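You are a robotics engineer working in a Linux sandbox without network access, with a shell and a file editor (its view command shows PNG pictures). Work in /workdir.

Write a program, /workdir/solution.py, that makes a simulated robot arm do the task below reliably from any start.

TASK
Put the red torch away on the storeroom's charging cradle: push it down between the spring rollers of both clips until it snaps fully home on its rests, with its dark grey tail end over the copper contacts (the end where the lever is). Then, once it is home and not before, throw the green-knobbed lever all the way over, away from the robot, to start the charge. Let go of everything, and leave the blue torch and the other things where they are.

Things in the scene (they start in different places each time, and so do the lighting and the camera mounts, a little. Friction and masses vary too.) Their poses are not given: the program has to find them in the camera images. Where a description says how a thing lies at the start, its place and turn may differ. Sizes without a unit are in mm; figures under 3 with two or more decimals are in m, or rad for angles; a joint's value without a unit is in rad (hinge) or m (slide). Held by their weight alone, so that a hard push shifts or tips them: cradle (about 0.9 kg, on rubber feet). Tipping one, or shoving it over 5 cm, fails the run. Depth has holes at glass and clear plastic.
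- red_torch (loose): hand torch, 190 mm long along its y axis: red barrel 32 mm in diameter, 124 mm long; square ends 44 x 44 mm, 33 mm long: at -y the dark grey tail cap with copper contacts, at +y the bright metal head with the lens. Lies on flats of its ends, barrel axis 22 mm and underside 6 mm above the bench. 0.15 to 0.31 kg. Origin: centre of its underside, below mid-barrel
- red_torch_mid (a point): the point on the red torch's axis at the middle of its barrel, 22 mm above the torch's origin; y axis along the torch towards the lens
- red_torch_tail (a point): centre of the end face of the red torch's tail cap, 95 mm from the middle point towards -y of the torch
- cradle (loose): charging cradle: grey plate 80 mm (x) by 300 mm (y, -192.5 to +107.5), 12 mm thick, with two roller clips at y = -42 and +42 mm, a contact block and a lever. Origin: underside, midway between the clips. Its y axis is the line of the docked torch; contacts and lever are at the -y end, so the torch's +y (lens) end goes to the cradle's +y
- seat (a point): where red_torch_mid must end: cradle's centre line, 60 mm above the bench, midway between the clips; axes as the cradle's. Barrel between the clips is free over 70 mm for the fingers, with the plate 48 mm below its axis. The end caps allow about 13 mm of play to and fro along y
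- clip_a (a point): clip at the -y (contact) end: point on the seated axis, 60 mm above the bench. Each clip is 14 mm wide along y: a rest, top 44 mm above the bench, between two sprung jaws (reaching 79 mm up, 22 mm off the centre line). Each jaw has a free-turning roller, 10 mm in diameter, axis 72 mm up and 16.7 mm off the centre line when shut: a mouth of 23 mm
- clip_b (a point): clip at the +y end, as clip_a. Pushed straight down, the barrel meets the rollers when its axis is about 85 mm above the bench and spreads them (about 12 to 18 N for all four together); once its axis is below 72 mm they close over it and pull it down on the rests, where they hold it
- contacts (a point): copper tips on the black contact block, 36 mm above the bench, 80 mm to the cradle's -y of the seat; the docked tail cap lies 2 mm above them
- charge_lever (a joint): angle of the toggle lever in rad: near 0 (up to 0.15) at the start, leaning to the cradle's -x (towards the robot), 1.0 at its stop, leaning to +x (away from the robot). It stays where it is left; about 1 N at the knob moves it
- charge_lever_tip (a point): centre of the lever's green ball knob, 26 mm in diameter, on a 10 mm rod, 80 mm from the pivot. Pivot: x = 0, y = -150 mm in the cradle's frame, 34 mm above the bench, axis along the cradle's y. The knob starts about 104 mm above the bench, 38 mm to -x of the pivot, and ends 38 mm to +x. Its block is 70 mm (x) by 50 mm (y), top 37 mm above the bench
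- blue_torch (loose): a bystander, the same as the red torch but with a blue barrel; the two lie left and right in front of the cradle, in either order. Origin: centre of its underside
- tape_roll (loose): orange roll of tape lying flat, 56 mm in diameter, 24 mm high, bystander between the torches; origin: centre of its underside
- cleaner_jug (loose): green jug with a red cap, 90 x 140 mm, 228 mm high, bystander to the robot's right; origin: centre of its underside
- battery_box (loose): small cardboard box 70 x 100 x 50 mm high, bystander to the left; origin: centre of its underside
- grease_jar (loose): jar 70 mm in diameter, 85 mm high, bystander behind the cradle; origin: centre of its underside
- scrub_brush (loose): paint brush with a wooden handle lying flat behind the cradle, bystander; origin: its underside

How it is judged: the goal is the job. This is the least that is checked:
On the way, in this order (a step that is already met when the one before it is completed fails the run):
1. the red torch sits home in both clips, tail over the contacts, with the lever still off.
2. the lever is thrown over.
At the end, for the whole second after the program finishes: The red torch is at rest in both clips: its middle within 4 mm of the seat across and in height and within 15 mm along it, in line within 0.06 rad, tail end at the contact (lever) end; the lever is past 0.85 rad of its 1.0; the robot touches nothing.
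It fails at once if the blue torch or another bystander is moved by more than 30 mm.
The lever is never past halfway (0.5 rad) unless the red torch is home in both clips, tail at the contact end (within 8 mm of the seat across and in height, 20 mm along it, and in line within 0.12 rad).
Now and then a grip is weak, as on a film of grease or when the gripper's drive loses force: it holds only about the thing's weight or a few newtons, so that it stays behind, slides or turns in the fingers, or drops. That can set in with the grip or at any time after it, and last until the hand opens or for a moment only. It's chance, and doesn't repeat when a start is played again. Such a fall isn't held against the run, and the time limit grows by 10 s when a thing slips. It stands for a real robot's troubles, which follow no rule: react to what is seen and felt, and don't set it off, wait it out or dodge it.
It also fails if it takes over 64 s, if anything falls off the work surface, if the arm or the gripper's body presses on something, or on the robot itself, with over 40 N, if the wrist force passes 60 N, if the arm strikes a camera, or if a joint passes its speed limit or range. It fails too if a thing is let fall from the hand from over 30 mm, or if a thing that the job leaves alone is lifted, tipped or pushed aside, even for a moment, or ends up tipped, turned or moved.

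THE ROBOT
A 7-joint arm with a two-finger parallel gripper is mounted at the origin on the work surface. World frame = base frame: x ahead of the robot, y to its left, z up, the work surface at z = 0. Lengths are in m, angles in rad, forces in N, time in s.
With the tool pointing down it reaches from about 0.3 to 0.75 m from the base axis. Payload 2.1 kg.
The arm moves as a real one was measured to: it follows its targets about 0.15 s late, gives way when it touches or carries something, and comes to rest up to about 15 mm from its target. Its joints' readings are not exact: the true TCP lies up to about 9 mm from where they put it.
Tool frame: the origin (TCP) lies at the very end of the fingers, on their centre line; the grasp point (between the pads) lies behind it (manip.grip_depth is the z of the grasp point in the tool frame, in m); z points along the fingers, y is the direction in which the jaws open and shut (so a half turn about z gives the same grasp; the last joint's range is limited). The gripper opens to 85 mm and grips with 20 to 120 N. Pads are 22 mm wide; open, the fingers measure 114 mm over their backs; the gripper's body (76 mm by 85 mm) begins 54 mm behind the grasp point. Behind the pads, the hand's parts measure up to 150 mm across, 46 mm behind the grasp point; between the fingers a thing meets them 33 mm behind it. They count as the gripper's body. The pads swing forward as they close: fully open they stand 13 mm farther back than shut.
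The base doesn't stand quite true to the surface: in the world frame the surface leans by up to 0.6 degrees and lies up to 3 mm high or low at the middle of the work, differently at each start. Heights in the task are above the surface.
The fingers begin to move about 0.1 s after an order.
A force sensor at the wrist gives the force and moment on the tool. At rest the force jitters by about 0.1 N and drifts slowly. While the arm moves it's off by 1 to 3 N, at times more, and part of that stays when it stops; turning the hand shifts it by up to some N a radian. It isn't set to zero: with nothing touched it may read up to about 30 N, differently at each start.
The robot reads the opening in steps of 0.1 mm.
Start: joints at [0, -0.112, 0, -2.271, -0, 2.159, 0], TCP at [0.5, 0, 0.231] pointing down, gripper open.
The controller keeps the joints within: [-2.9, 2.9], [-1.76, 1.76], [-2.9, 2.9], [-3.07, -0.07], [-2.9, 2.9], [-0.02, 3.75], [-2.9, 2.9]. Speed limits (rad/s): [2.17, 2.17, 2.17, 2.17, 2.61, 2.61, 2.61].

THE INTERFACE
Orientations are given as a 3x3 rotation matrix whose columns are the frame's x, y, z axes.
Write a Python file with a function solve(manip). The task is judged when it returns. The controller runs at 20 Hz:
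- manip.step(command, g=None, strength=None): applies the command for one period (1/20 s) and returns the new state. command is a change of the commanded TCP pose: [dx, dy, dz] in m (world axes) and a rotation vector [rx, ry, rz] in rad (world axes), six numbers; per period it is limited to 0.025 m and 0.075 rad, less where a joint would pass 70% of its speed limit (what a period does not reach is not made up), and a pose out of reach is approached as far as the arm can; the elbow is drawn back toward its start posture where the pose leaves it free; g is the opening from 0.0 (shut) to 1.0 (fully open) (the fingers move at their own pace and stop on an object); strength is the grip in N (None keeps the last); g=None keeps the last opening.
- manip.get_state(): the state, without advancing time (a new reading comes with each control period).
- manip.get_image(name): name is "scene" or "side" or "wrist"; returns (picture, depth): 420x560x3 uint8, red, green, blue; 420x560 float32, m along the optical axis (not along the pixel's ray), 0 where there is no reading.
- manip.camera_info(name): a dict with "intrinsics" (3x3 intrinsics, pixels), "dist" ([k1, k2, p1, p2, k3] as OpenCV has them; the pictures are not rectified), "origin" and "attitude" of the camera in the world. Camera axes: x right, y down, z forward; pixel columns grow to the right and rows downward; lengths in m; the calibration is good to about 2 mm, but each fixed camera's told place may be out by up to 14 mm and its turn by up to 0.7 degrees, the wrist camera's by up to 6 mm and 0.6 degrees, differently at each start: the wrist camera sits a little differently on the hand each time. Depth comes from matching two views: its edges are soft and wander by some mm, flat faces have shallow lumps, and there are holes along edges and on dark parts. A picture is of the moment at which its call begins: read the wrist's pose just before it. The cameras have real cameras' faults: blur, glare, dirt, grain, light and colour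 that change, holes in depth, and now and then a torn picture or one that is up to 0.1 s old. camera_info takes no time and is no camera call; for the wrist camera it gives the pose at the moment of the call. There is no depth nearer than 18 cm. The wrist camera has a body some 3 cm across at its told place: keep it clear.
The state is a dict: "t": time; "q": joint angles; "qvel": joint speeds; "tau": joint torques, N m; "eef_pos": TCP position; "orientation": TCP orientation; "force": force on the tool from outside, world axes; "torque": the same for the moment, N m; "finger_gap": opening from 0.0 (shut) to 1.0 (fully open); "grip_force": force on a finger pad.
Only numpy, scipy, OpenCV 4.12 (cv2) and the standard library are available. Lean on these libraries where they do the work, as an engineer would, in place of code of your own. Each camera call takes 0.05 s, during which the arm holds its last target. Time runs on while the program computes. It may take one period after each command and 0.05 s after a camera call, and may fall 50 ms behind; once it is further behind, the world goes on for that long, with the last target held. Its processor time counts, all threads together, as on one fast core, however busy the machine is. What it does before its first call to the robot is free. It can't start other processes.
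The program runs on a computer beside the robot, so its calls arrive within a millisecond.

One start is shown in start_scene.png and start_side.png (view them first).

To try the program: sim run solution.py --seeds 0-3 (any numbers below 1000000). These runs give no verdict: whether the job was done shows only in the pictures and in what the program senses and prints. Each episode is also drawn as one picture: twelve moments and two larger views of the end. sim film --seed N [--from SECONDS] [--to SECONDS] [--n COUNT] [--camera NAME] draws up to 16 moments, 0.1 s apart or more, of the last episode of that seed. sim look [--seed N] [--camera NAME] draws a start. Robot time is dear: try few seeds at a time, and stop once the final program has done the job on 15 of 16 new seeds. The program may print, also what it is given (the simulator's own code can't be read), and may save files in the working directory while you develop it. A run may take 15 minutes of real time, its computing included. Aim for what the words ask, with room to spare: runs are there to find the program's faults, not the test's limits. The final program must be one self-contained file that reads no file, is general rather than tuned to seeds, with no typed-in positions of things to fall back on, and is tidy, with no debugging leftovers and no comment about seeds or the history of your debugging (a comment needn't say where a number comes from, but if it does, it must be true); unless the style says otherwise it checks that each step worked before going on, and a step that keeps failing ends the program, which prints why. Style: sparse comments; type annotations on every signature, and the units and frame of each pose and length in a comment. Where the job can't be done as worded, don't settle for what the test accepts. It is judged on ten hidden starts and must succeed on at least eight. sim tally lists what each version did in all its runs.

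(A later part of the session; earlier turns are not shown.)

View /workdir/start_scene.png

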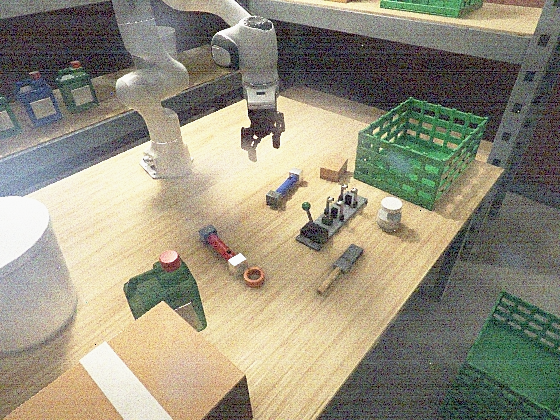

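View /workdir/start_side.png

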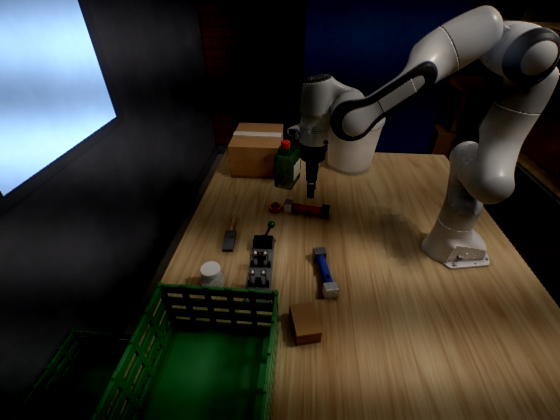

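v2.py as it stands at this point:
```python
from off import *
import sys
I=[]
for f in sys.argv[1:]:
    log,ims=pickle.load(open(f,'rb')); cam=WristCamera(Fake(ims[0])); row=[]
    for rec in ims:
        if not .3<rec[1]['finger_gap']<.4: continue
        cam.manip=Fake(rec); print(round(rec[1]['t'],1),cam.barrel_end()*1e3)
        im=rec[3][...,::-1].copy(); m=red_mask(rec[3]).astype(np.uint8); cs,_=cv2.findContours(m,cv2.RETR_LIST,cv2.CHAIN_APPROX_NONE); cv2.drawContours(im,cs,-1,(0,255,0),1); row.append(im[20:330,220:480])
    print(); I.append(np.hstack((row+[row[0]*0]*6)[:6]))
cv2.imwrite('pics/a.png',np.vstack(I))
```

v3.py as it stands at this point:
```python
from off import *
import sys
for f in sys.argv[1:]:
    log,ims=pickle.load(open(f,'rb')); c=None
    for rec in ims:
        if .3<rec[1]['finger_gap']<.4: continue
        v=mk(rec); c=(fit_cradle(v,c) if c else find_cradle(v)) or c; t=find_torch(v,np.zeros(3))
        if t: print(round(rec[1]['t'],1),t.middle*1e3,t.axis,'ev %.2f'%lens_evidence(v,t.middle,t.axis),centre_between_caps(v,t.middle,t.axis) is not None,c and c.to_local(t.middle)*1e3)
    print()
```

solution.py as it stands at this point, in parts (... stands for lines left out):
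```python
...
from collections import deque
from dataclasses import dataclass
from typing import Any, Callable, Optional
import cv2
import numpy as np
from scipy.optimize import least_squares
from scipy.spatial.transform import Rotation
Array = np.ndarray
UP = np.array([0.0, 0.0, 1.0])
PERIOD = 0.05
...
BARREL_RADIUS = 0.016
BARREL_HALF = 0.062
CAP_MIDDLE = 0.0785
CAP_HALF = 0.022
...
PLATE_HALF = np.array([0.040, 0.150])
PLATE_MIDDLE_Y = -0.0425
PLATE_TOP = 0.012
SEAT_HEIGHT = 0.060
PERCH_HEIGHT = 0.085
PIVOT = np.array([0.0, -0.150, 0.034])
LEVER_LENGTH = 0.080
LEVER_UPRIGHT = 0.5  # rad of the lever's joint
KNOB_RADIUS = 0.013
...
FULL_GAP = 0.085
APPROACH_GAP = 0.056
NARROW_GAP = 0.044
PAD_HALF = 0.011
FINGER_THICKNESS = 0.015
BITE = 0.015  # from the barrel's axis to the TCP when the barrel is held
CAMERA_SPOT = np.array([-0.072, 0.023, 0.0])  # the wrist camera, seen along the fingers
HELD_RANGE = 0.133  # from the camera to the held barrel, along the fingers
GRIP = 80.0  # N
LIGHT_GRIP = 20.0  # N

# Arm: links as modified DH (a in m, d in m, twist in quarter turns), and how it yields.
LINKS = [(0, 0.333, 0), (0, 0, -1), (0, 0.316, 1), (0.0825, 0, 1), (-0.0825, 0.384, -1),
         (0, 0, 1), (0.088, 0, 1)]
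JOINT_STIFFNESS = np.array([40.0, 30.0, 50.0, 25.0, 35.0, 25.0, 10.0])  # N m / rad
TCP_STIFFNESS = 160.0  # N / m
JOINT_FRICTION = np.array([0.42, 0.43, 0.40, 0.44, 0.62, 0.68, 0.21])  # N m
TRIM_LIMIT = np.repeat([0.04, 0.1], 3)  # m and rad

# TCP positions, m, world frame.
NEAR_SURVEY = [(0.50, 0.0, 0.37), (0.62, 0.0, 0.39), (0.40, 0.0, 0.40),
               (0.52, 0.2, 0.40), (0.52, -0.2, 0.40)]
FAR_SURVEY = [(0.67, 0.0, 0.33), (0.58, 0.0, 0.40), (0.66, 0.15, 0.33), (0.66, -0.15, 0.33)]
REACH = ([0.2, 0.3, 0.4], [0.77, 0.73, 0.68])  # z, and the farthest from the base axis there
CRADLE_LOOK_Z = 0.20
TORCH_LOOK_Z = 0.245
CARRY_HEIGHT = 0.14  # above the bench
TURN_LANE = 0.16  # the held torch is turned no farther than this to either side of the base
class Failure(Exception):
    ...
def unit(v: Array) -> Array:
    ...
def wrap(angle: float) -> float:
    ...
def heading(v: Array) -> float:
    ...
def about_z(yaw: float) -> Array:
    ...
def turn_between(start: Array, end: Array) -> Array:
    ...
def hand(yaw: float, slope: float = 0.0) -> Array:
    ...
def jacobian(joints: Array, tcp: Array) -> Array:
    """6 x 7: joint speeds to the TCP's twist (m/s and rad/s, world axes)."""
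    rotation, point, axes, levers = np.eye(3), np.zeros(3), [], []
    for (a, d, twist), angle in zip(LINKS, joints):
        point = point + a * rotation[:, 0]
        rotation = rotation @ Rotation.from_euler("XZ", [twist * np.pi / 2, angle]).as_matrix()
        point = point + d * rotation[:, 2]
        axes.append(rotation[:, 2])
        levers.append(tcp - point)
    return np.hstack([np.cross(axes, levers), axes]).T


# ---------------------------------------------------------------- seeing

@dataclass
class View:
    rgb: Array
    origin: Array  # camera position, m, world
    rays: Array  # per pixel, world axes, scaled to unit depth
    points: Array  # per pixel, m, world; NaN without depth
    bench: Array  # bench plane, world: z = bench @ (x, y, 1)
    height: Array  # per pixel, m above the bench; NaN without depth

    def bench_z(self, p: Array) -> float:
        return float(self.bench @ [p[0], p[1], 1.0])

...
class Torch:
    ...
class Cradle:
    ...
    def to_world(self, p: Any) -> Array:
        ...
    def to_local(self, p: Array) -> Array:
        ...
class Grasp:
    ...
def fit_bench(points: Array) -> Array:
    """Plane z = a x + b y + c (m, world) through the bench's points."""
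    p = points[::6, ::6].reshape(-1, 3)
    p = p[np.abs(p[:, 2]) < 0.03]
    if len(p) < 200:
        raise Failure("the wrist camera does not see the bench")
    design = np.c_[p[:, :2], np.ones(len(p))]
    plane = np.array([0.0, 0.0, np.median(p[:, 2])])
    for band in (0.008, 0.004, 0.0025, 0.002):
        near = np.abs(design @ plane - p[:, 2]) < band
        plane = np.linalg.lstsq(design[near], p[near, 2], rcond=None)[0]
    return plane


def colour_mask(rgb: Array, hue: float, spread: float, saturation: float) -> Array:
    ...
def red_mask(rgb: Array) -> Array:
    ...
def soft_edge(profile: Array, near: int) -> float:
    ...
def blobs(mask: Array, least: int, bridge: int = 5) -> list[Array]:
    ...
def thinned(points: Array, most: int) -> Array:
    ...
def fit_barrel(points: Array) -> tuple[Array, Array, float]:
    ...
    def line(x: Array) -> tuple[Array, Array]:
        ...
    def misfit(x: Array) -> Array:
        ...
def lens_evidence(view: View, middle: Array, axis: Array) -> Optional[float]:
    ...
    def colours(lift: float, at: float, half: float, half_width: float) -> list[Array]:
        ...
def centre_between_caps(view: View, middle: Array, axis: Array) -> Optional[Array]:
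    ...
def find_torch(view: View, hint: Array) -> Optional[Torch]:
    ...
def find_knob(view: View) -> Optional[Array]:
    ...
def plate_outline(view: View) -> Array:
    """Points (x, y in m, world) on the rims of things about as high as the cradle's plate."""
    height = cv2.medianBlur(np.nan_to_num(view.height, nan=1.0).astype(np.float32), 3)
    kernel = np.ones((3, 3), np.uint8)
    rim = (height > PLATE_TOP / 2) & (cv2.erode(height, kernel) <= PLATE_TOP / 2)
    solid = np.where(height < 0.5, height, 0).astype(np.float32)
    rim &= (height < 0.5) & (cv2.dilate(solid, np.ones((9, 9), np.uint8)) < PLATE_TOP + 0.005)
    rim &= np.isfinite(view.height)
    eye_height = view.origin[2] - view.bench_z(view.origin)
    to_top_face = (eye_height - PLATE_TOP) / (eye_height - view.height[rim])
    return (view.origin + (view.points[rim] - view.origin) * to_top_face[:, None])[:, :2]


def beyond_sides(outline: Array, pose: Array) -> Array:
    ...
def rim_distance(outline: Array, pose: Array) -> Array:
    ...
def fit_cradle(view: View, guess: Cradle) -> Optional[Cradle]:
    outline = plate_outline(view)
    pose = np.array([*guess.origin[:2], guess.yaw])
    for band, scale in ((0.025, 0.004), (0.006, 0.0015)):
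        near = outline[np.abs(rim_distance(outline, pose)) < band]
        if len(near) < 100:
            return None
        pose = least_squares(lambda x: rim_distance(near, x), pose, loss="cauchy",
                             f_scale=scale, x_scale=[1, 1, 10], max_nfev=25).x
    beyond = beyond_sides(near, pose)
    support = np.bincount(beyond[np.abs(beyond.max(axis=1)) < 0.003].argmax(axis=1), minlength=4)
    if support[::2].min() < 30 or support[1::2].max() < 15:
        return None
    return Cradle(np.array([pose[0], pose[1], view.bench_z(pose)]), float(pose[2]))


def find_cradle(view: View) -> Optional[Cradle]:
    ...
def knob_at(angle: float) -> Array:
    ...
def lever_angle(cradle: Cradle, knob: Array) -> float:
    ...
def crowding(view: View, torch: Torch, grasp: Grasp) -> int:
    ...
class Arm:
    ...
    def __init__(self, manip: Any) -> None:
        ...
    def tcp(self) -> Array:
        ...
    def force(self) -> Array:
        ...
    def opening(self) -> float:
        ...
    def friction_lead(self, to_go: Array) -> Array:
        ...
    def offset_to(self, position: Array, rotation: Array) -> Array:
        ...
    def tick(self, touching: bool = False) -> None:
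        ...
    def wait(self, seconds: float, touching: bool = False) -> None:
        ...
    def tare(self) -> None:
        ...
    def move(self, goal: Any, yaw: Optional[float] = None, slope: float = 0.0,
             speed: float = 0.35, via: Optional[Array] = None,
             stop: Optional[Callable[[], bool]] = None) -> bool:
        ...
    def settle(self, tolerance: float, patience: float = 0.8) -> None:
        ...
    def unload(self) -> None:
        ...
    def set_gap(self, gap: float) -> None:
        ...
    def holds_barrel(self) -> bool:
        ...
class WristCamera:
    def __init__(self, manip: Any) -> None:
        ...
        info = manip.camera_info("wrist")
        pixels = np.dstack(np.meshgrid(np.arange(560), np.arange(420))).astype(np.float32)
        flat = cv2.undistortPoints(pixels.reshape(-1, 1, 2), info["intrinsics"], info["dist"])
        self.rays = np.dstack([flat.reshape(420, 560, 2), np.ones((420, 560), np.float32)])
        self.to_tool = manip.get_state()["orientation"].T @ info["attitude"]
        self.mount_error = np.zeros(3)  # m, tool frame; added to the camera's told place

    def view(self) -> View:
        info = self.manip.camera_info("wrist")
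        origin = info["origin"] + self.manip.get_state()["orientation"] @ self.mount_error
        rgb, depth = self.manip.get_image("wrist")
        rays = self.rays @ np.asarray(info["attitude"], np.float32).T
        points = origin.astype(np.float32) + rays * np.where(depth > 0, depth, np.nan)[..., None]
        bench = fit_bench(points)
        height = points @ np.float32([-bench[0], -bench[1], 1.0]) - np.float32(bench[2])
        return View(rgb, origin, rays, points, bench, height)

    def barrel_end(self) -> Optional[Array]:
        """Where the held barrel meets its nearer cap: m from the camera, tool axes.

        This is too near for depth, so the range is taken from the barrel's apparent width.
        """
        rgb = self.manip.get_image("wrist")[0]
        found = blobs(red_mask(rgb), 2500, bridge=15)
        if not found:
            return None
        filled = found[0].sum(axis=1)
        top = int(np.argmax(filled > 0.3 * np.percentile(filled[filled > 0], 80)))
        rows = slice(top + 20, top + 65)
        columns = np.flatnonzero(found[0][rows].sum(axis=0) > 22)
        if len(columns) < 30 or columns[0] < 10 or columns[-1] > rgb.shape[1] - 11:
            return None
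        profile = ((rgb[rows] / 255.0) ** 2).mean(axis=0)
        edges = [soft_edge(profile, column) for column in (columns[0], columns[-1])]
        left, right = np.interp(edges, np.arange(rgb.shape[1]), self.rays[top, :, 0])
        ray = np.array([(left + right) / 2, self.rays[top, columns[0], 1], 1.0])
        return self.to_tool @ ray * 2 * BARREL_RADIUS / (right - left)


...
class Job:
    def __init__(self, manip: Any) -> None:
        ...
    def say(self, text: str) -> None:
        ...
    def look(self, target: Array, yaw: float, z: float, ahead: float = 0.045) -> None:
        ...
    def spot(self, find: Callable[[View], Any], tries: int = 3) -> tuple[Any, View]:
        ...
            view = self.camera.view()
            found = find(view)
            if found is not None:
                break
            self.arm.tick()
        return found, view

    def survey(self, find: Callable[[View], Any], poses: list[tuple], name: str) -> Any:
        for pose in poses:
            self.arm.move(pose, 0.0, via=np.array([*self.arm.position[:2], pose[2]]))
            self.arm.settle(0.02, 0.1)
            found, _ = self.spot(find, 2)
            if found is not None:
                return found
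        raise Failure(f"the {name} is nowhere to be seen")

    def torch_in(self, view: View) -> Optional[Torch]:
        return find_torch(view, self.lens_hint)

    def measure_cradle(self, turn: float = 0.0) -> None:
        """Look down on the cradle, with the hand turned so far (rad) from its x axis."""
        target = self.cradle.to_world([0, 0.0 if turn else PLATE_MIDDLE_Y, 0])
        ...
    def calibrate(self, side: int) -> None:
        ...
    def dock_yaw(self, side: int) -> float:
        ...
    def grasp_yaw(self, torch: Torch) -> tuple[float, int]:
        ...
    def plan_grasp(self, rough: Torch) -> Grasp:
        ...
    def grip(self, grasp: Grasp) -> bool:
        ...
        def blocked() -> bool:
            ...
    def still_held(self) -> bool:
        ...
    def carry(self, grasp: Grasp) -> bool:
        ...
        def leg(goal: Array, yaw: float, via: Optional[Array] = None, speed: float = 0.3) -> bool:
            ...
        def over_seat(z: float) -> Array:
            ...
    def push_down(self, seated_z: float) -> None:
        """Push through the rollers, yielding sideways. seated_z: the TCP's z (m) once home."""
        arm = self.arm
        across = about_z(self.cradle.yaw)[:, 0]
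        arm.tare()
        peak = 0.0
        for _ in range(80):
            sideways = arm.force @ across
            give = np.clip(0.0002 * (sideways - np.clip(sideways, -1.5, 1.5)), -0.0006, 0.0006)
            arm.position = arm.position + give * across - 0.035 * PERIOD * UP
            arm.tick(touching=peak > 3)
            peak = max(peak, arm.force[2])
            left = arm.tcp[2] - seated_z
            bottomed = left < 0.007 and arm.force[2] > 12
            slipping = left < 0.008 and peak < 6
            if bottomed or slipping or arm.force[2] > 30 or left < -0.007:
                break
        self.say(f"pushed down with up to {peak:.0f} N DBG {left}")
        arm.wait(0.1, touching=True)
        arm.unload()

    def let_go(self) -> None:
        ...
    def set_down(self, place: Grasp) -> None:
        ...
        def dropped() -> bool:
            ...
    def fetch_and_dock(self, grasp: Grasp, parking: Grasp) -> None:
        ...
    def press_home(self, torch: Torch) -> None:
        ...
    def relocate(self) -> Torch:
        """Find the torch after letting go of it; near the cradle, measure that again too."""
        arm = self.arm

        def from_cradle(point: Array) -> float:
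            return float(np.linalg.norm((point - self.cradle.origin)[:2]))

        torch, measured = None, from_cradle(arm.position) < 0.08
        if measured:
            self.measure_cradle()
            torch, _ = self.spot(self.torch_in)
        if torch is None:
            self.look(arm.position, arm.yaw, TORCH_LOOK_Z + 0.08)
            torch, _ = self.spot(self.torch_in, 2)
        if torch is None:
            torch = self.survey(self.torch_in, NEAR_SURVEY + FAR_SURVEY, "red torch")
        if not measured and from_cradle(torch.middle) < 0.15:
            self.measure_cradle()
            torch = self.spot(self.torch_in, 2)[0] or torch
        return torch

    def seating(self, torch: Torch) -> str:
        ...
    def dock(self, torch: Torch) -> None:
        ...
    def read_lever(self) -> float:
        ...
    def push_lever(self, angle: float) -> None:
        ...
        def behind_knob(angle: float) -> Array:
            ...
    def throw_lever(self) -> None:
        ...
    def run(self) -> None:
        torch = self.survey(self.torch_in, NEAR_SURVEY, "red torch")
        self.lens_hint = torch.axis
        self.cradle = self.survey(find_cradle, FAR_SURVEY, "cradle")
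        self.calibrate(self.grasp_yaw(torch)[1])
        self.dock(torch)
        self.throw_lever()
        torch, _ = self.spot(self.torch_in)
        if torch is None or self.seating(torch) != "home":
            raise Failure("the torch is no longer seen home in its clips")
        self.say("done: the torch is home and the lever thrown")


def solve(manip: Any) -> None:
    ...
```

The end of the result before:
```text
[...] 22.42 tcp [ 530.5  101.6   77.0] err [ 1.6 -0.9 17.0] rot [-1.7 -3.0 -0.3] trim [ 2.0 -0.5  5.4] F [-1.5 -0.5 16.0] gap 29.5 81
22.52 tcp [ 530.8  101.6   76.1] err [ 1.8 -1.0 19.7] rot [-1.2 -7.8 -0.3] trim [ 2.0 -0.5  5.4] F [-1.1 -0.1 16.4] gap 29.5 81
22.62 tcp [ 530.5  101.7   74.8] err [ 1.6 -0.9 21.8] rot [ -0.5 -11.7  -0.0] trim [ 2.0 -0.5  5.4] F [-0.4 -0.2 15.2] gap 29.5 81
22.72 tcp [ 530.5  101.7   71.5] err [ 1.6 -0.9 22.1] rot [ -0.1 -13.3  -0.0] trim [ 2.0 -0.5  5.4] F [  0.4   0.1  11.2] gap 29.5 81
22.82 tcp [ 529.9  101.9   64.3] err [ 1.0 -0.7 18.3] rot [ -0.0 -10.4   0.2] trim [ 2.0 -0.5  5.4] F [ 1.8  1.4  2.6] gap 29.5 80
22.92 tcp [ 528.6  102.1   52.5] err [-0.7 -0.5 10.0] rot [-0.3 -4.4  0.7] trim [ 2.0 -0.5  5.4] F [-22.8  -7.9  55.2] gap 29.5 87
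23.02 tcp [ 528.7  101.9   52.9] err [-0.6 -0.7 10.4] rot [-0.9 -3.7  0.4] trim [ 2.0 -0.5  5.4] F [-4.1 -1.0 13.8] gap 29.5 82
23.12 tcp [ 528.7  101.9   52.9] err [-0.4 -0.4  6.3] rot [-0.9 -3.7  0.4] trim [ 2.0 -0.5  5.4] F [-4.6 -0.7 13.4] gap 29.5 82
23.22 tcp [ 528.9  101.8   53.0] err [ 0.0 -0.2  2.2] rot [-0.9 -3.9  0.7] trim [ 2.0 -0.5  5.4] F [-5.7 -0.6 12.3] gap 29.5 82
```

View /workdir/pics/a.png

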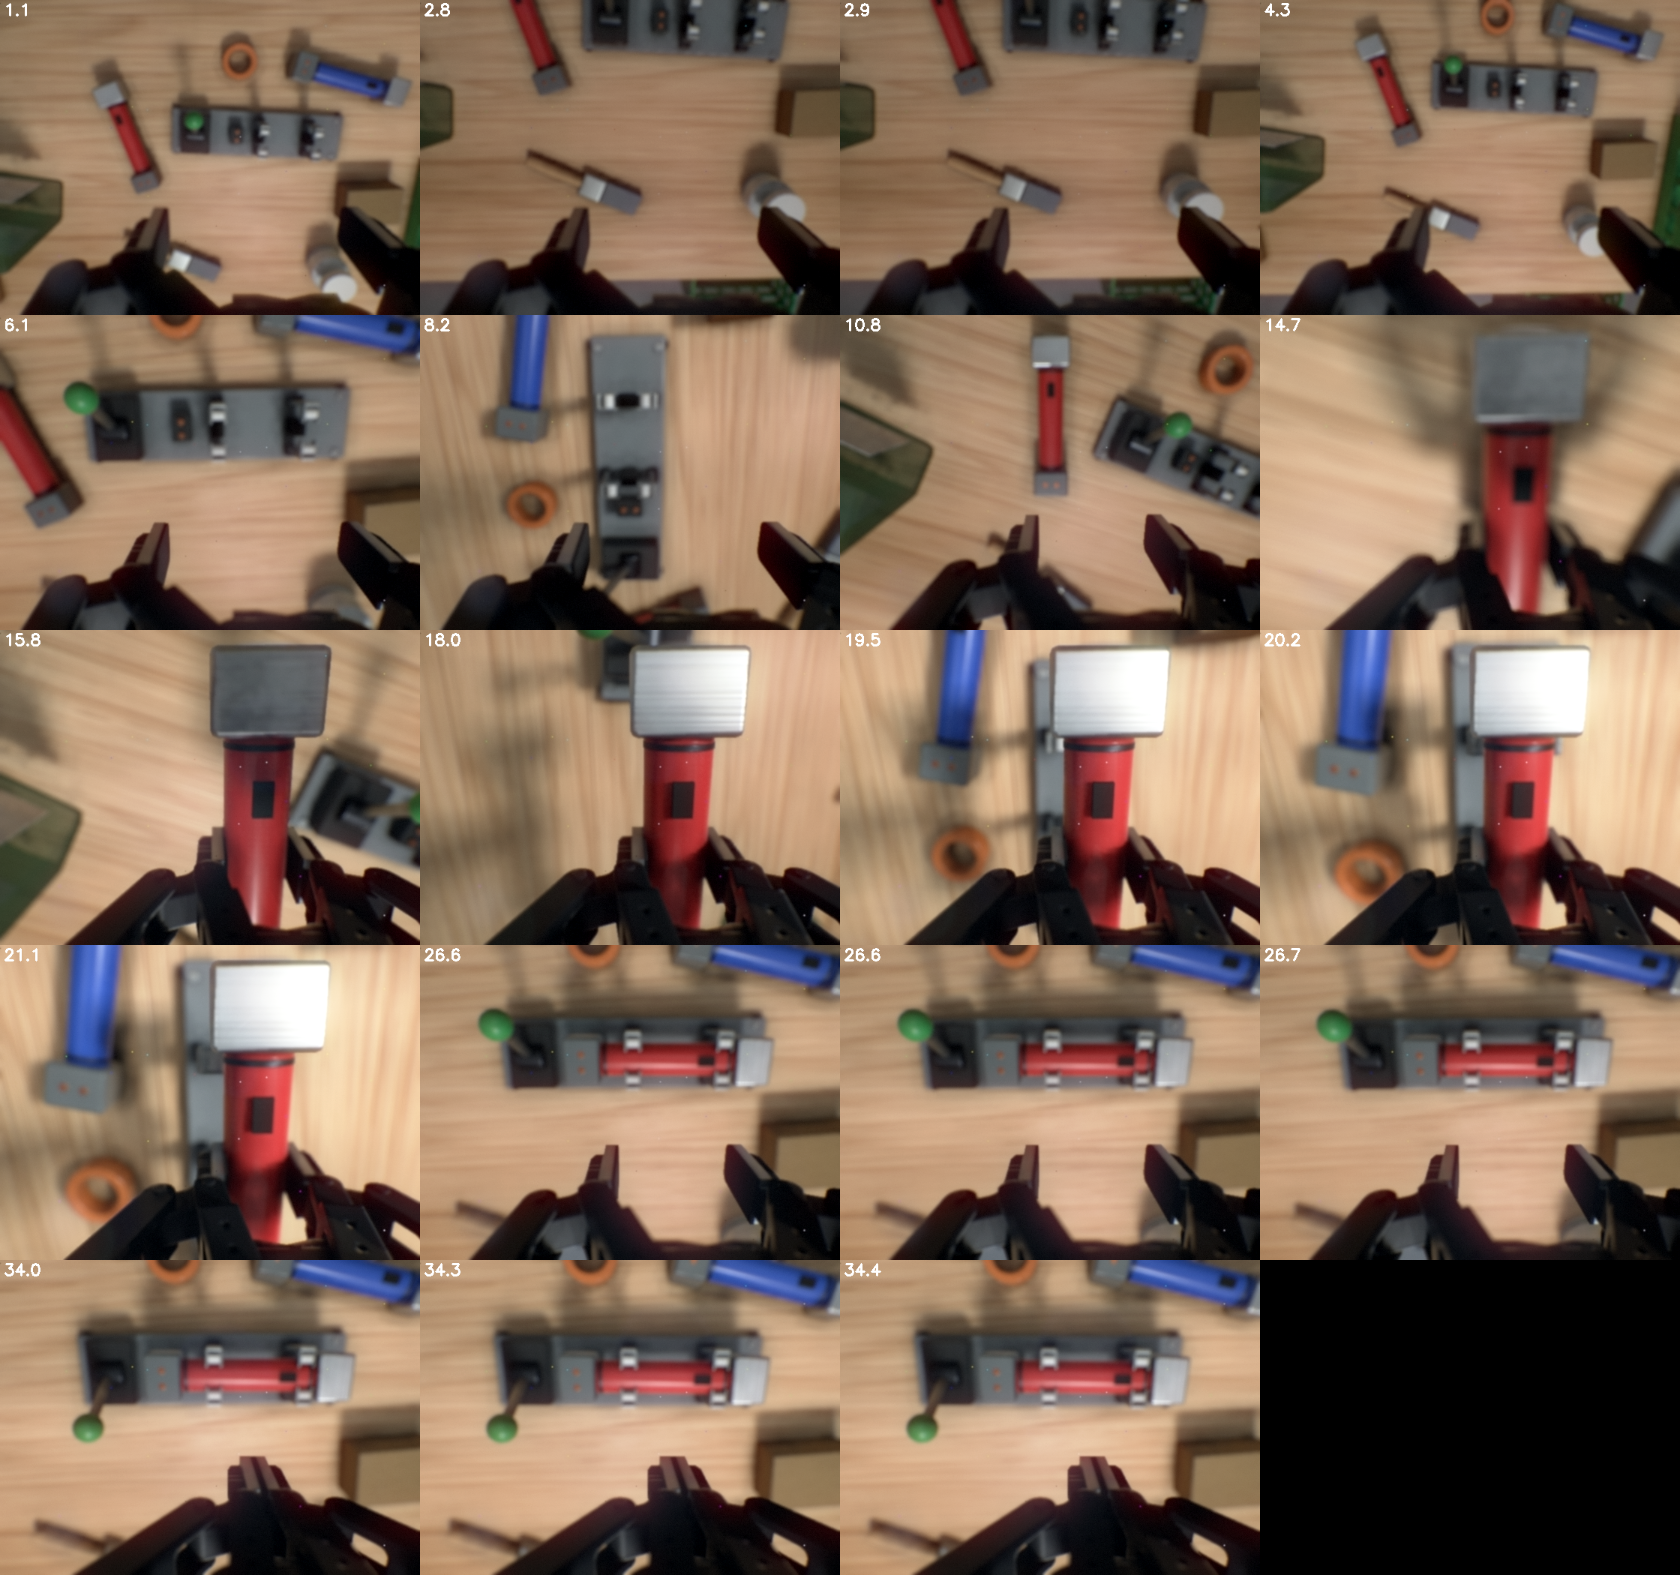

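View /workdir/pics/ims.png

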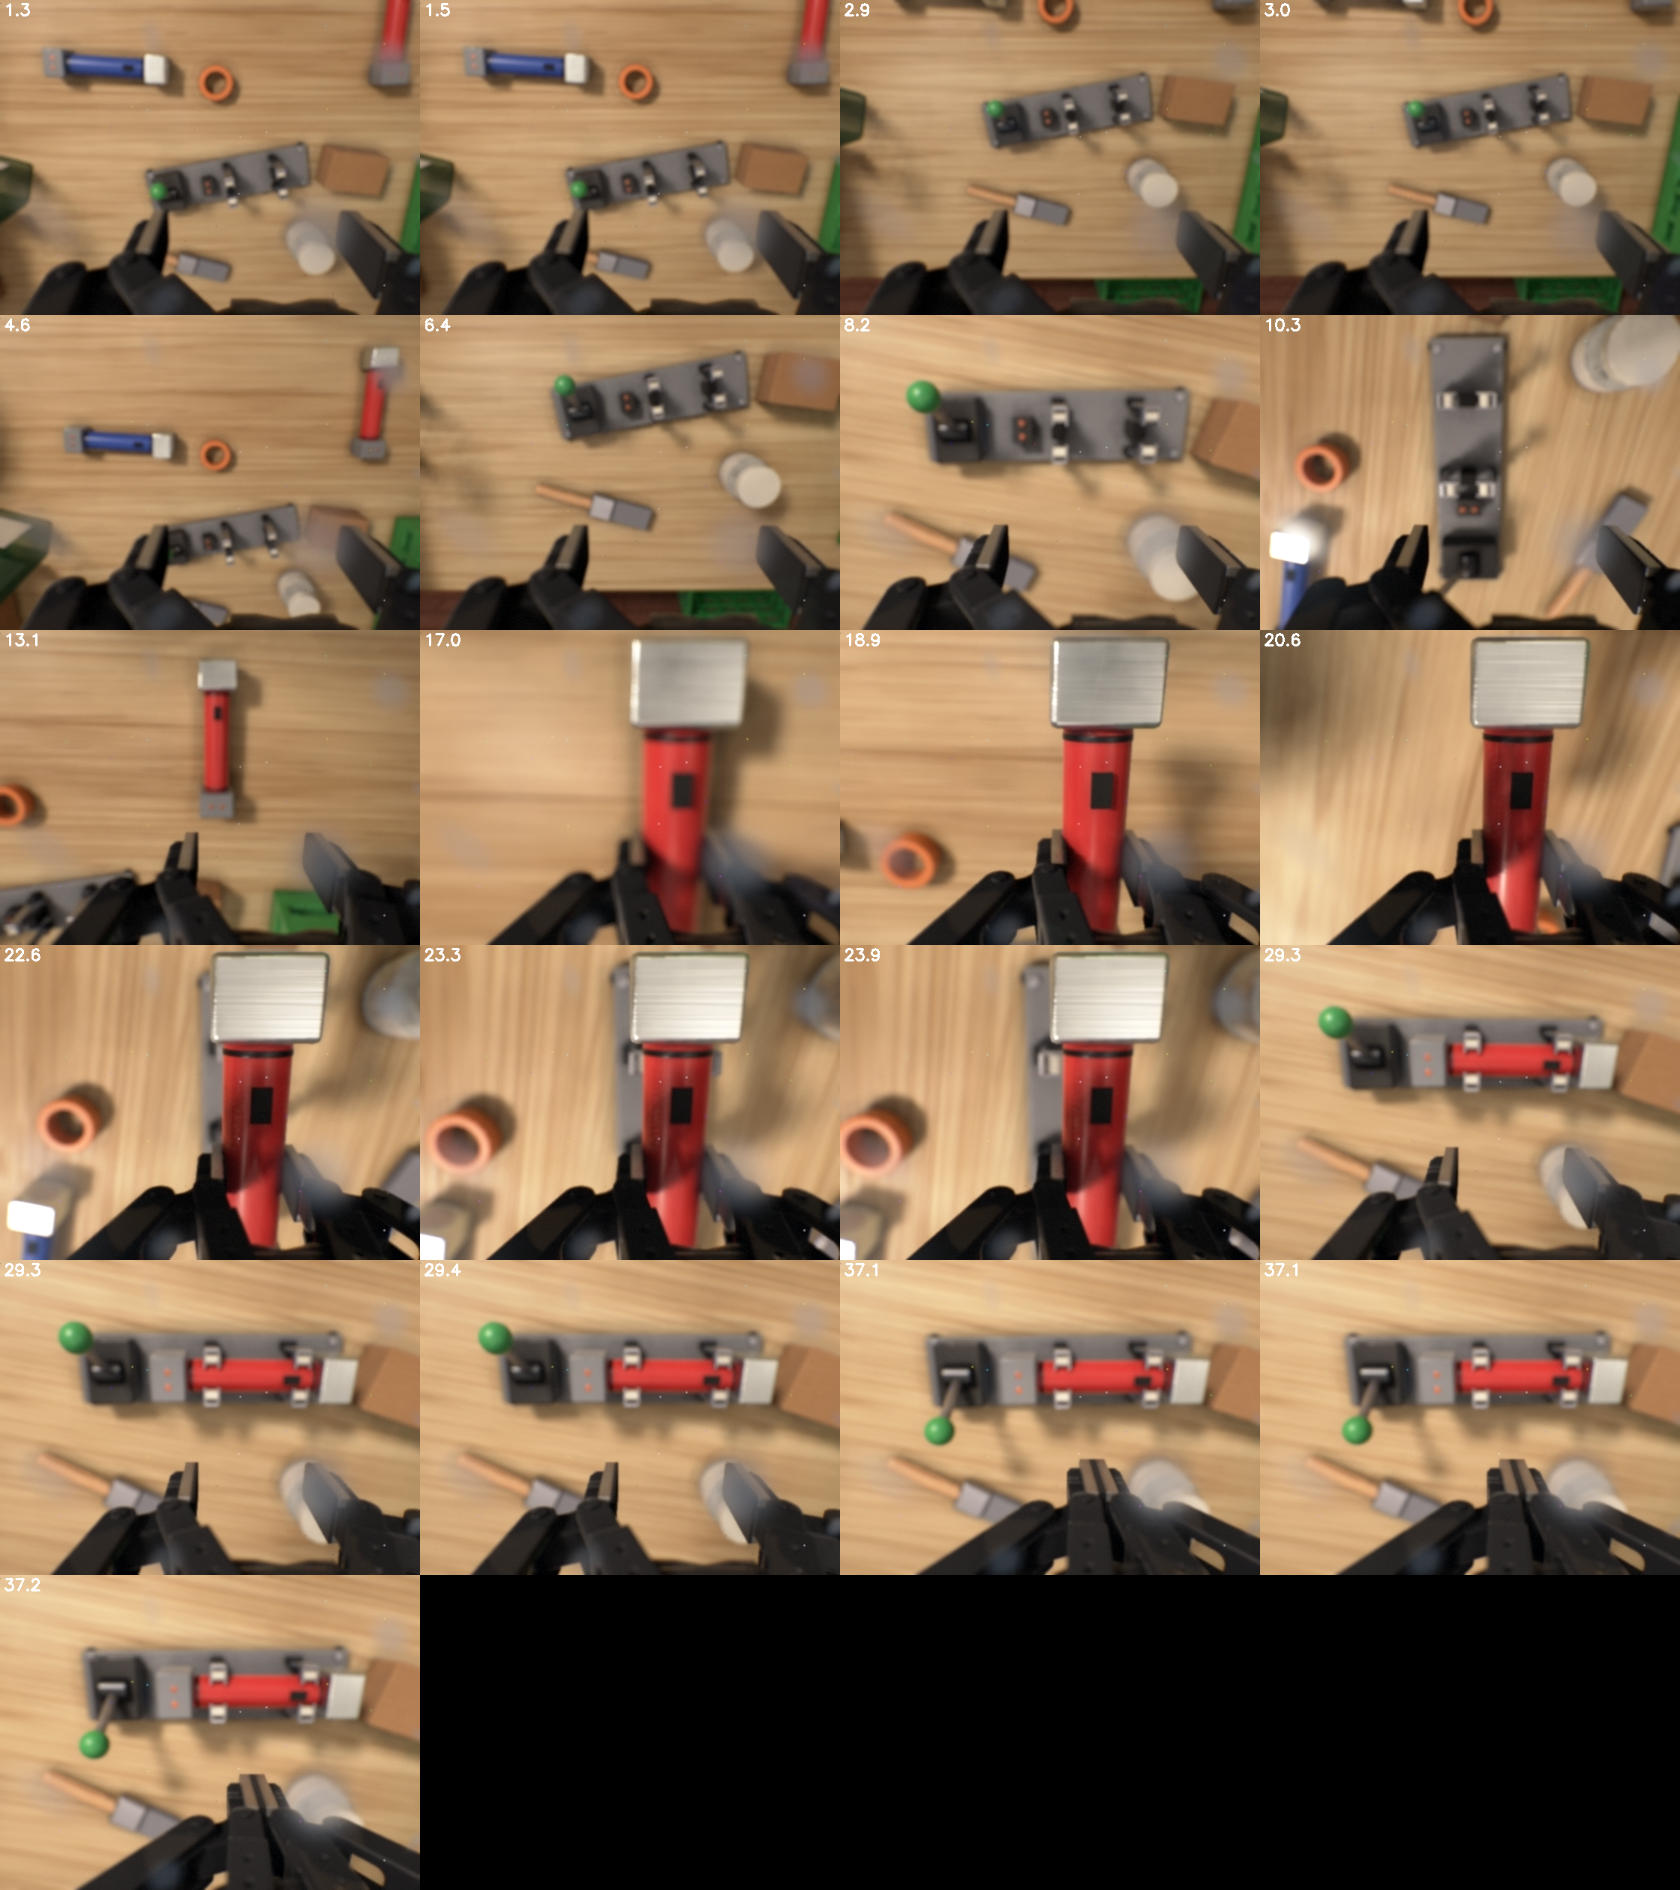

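```bash
cd /workdir; python3 - <<'E'
s=open('solution.py').read()
def rep(a,b):
    global s
    assert a in s,a
    s=s.replace(a,b)
rep('''    bench: Array  # bench plane, world: z = bench @ (x, y, 1)
    height: Array  # per pixel, m above the bench; NaN without depth

    def bench_z(self, p: Array) -> float:
        return float(self.bench @ [p[0], p[1], 1.0])
''','''    bench_z: float  # m, world
    height: Array  # per pixel, m above the bench; NaN without depth
''')
rep("view.bench_z(view.origin)","view.bench_z"); rep("view.bench_z(pose)","view.bench_z")
rep('''    p = points[::6, ::6].reshape(-1, 3)
''','''    p = points.reshape(-1, 3)
''')
a=s.index("    def view(self)"); b=s.index("    def barrel_end")
s=s[:a]+'''    def view(self) -> View:
        """A picture in space, turned about the TCP to level the bench: this takes out the
        tilt that the joint readings and the camera's mount put in."""
        info, state = self.manip.camera_info("wrist"), self.manip.get_state()
        rgb, depth = self.manip.get_image("wrist")
        depth = np.where(depth > 0, depth, np.nan)[..., None]
        tcp = state["eef_pos"]
        origin = info["origin"] + state["orientation"] @ self.mount_error
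        a, b, c = fit_bench(origin + (self.rays * depth)[::6, ::6] @ info["attitude"].T)
        level = Rotation.from_rotvec([-b, a, 0.0]).as_matrix()
        origin = tcp + level @ (origin - tcp)
        rays = self.rays @ (level @ info["attitude"]).T.astype(np.float32)
        points = origin.astype(np.float32) + rays * depth
        bench_z = float(a * tcp[0] + b * tcp[1] + c)
        return View(rgb, origin, rays, points, bench_z, points[..., 2] - bench_z)

'''+s[b:]
rep('''        if len(columns) < 30 or columns[0] < 10''','''        if top < 20 or len(columns) < 30 or columns[0] < 10''')
rep('''        ray = np.array([(left + right) / 2, self.rays[top, columns[0], 1], 1.0])
''','''        strip = rgb[top - 20:top + 35, columns[8]:columns[-8]].mean(axis=1)
        redness = 1 - strip[:, 1] / (strip[:, 0] + 1)
        passed = (redness - redness[0]) / max(redness[-1] - redness[0], 0.05)
        row = top + 35 - int(np.clip(passed, 0, 1).sum())
        ray = np.array([(left + right) / 2, self.rays[row, columns[0], 1], 1.0])
''')
rep("[0.42, 0.43, 0.40, 0.44,","[0.25, 0.43, 0.25, 0.44,")
rep('''        peak = 0.0
        for _ in range(80):''','''        peak, snapping = 0.0, False
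        for _ in range(100):''')
rep('''            left = arm.tcp[2] - seated_z
''','''            left = arm.tcp[2] - seated_z
            if not snapping and peak > 9 and left < 0.021 and arm.force[2] < peak - 1.5:
                # The rollers are giving way: ease off, so that the torch lands softly.
                snapping = True
                arm.position[2] = max(arm.position[2], arm.tcp[2] - 0.008)
''')
rep("arm.force[2] > 12","arm.force[2] > 10")
a=s.index("NEAR_SURVEY = "); b=s.index("REACH = ")
s=s[:a]+'''SURVEY_POSES = [(0.48, 0.0, 0.40), (0.66, 0.0, 0.35), (0.57, 0.0, 0.40), (0.38, 0.0, 0.40),
                (0.50, 0.2, 0.40), (0.66, 0.15, 0.33), (0.66, -0.15, 0.33), (0.50, -0.2, 0.40)]
'''+s[b:]
a=s.index("    def survey("); b=s.index("    def torch_in")
s=s[:a]+'''    def survey(self, **finders: Callable[[View], Any]) -> dict[str, Any]:
        """Look over the bench from above until each finder has found its thing."""
        found: dict[str, Any] = dict.fromkeys(finders)
        for pose in SURVEY_POSES:
            self.arm.move(pose, 0.0, via=np.array([*self.arm.position[:2], pose[2]]))
            self.arm.wait(0.3)
            for name, find in finders.items():
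                found[name] = found[name] or self.spot(find, 2)[0]
            if all(found.values()):
                return found
        missing = " and ".join(name for name in found if not found[name])
        raise Failure(f"the {missing} cannot be found")

'''+s[b:]
rep('self.survey(self.torch_in, NEAR_SURVEY + FAR_SURVEY, "red torch")','self.survey(torch=self.torch_in)["torch"]')
rep('''        torch = self.survey(self.torch_in, NEAR_SURVEY, "red torch")
        self.lens_hint = torch.axis
        self.cradle = self.survey(find_cradle, FAR_SURVEY, "cradle")
''','''        found = self.survey(torch=self.torch_in, cradle=find_cradle)
        torch, self.cradle = found["torch"], found["cradle"]
        self.lens_hint = torch.axis
''')
open('solution.py','w').write(s)
E
python3 v2.py data/r*.pkl;  python3 v3.py data/r1799219986845.pkl; mv data/r*.pkl old/; cat solution.py wrap_tail.py > dev.py; sim run dev.py --seeds 10-13
```

```text
13.2 [ 21.6519 -28.1012 142.4117]
14.2 [ 22.2297 -26.1618 136.6353]
14.7 [ 22.3684 -26.1959 137.4889]
17.1 [ 21.3908 -25.8325 135.9394]
17.9 [ 21.755  -26.0308 135.948 ]
18.7 [ 21.523  -26.1274 136.7792]

14.7 [ 16.9951 -22.131  135.2724]
15.8 [ 18.5246 -22.239  133.4723]
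18.0 [ 17.1587 -22.3611 133.7738]
19.5 [ 17.3922 -22.2451 132.873 ]
20.2 [ 17.6961 -22.3961 135.1979]
21.1 [ 17.7303 -22.447  135.4595]

13.8 [ 17.1872 -26.6234 133.9454]
15.4 [ 16.7224 -26.4444 133.0451]
17.7 [ 18.6895 -26.6033 137.2303]
18.9 [ 18.6799 -26.5984 134.5471]
19.6 [ 17.5471 -26.4645 134.0122]
20.2 [ 17.0573 -26.558  132.9334]

17.0 [ 13.0508 -22.2931 142.2036]
18.9 [ 13.1365 -22.1014 135.5168]
20.6 [ 13.468  -22.8025 138.9377]
22.6 [ 12.6743 -21.6485 134.3202]
23.3 [ 12.0556 -21.2902 131.3424]
23.9 [ 12.6376 -21.4029 133.9345]

1.1 [ 529.8557 -161.7529   25.9963] [-0.9511 -0.3089  0.0015] ev 1.10 True [  16.6671 -263.4347   22.0434]
4.3 [ 527.7373 -163.2479   26.2296] [-0.951  -0.3092  0.0049] ev 1.05 True [  15.256  -264.7198   21.9474]
10.8 [ 528.9221 -160.0511   26.022 ] [-0.9469 -0.3216 -0.0003] ev 1.06 True [  15.1744 -263.2046   22.1016]
26.6 [527.9407  94.2374  66.331 ] [0.044  0.999  0.0027] ev 1.55 True [ 0.0981 -9.901  60.5618]
26.6 [527.9665  94.2606  66.2964] [0.0435 0.9991 0.0026] ev 1.57 True [ 0.0248 -9.7992 60.5525]
26.7 [528.0696  94.2888  66.2836] [0.0446 0.999  0.0025] ev 1.53 True [-0.1897 -9.9154 60.5265]
34.0 [528.0035  94.2815  66.2534] [0.0437 0.999  0.0038] ev 1.43 True [ 0.1069 -9.9429 60.6019]
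34.3 [528.1546  94.3729  66.2938] [0.0455 0.999  0.0011] ev 1.47 True [-0.0503 -9.8667 60.5467]
34.4 [528.0233  94.4135  66.3209] [0.0433 0.999  0.0049] ev 1.47 True [-0.0281 -9.6912 60.5853]

seed 10: ran (33.45 s, 0.1 s of it while the program computed)
  peaks (forces smoothed over 0.04 s; joint_speed as a share of its limit): {'wrist_N': 20.4, 'joint_speed': 0.51}
  printed:
      5.5 s  cradle found; wrist camera out by [-3.8 -4.4] mm
      5.5 s  DBG seat [ -94.131 -227.213   22.375    0.95    -0.312    0.006]
     13.1 s  DBG held 0.3 [ 17.6 -20.  134.6]
     15.2 s  DBG held 1.0 [ 18.4 -20.2 135.3]
     16.8 s  DBG held 1.0 [ 18.6 -20.4 136.7]
     17.6 s  DBG held 0.7 [ 18.8 -21.6 140.7]
     18.4 s  DBG held 0.7 [ 18.4 -21.4 137.9]
     20.8 s  pushed down with up to 17 N DBG 0.002227219465568947
     24.2 s  DBG seat [ 0.034 -5.11  60.166  0.011  1.     0.002]
     24.2 s  the torch is home
     29.6 s  DBG lever 0.9984083134329897
     31.9 s  the lever is at 1.00 rad
     31.9 s  DBG seat [-0.178 -6.319 60.26   0.004  1.     0.005]
     31.9 s  done: the torch is home and the lever thrown
    data/r1799220250120.pkl
seed 11: ran (33.82 s, 0.12 s of it while the program computed)
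  peaks (forces smoothed over 0.04 s; joint_speed as a share of its limit): {'wrist_N': 21.28, 'joint_speed': 0.57}
  printed:
      7.5 s  cradle found; wrist camera out by [-5.2  1.2] mm
      7.5 s  DBG seat [-197.628   52.239   20.375    0.517    0.856    0.004]
     14.4 s  DBG held -0.0 [ 23.6 -25.5 134. ]
     15.1 s  DBG held 0.4 [ 24.  -25.5 134. ]
     16.4 s  DBG held 0.4 [ 24.  -25.6 134.2]
     17.1 s  DBG held -0.0 [ 23.6 -25.6 134. ]
     18.0 s  DBG held -0.0 [ 24.  -25.9 136.3]
     20.4 s  pushed down with up to 17 N DBG 0.0029939496370560287
     24.1 s  DBG seat [-0.288  1.677 60.105  0.004  1.     0.001]
     24.1 s  the torch is home
     29.9 s  DBG lever 1.050485489753033
     32.3 s  the lever is at 0.99 rad
     32.3 s  DBG seat [-0.561 -2.384 60.016  0.005  1.     0.005]
     32.3 s  done: the torch is home and the lever thrown
    data/r1799220246480.pkl
seed 12: ran (35.41 s, 0.11 s of it while the program computed)
  peaks (forces smoothed over 0.04 s; joint_speed as a share of its limit): {'wrist_N': 14.95, 'joint_speed': 0.59}
  printed:
      5.5 s  cradle found; wrist camera out by [ 1.1 -0.8] mm
      5.5 s  DBG seat [-233.096 -367.971   19.685   -0.972    0.235   -0.007]
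     13.9 s  DBG held 0.3 [ 15.1 -23.7 134.1]
     15.5 s  DBG held 0.7 [ 15.4 -23.4 134.1]
     18.2 s  DBG held 1.4 [ 16.5 -24.4 136.7]
     18.9 s  DBG held 1.0 [ 16. -24. 136.]
     19.8 s  DBG held 1.4 [ 16.2 -23.9 134.8]
     22.3 s  pushed down with up to 17 N DBG 0.0016127802216022724
     25.9 s  DBG seat [-0.068 -5.619 60.368  0.015  1.     0.003]
     25.9 s  the torch is home
     31.4 s  DBG lever 1.037799735237208
     33.9 s  the lever is at 0.99 rad
     33.9 s  DBG seat [-0.162 -5.744 60.49   0.015  1.     0.003]
     33.9 s  done: the torch is home and the lever thrown
    data/r1799220249982.pkl
seed 13: ran (31.48 s, 0.18 s of it while the program computed)
  peaks (forces smoothed over 0.04 s; joint_speed as a share of its limit): {'wrist_N': 15.06, 'joint_speed': 0.54}
  printed:
      6.3 s  cradle found; wrist camera out by [-1.3  3.2] mm
      6.3 s  DBG seat [-154.971   20.935   20.963    0.203    0.979    0.008]
     12.8 s  DBG held -0.0 [ 11.1 -26.4 131.4]
     13.2 s  DBG held -0.0 [ 11.  -26.3 130.7]
     14.3 s  DBG held 0.0 [ 11.4 -27.5 134.9]
     15.0 s  DBG held -0.3 [ 10.8 -26.9 132.5]
     15.9 s  DBG held -0.3 [ 10.9 -27.  133.4]
     18.3 s  pushed down with up to 17 N DBG 0.0022674103604391135
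     22.1 s  DBG seat [-0.017  0.693 60.531  0.005  1.    -0.002]
     22.1 s  the torch is home
     27.6 s  DBG lever 1.0570078497139188
     30.0 s  the lever is at 1.00 rad
     30.0 s  DBG seat [-0.13   0.459 60.522  0.005  1.    -0.   ]
     30.0 s  done: the torch is home and the lever thrown
    data/r1799220248814.pkl
seed 10 drawn, picture: /workdir/pics/film_23_10.png
seed 11 drawn, picture: /workdir/pics/film_23_11.png
seed 12 drawn, picture: /workdir/pics/film_23_12.png
seed 13 drawn, picture: /workdir/pics/film_23_13.png
4 run
```

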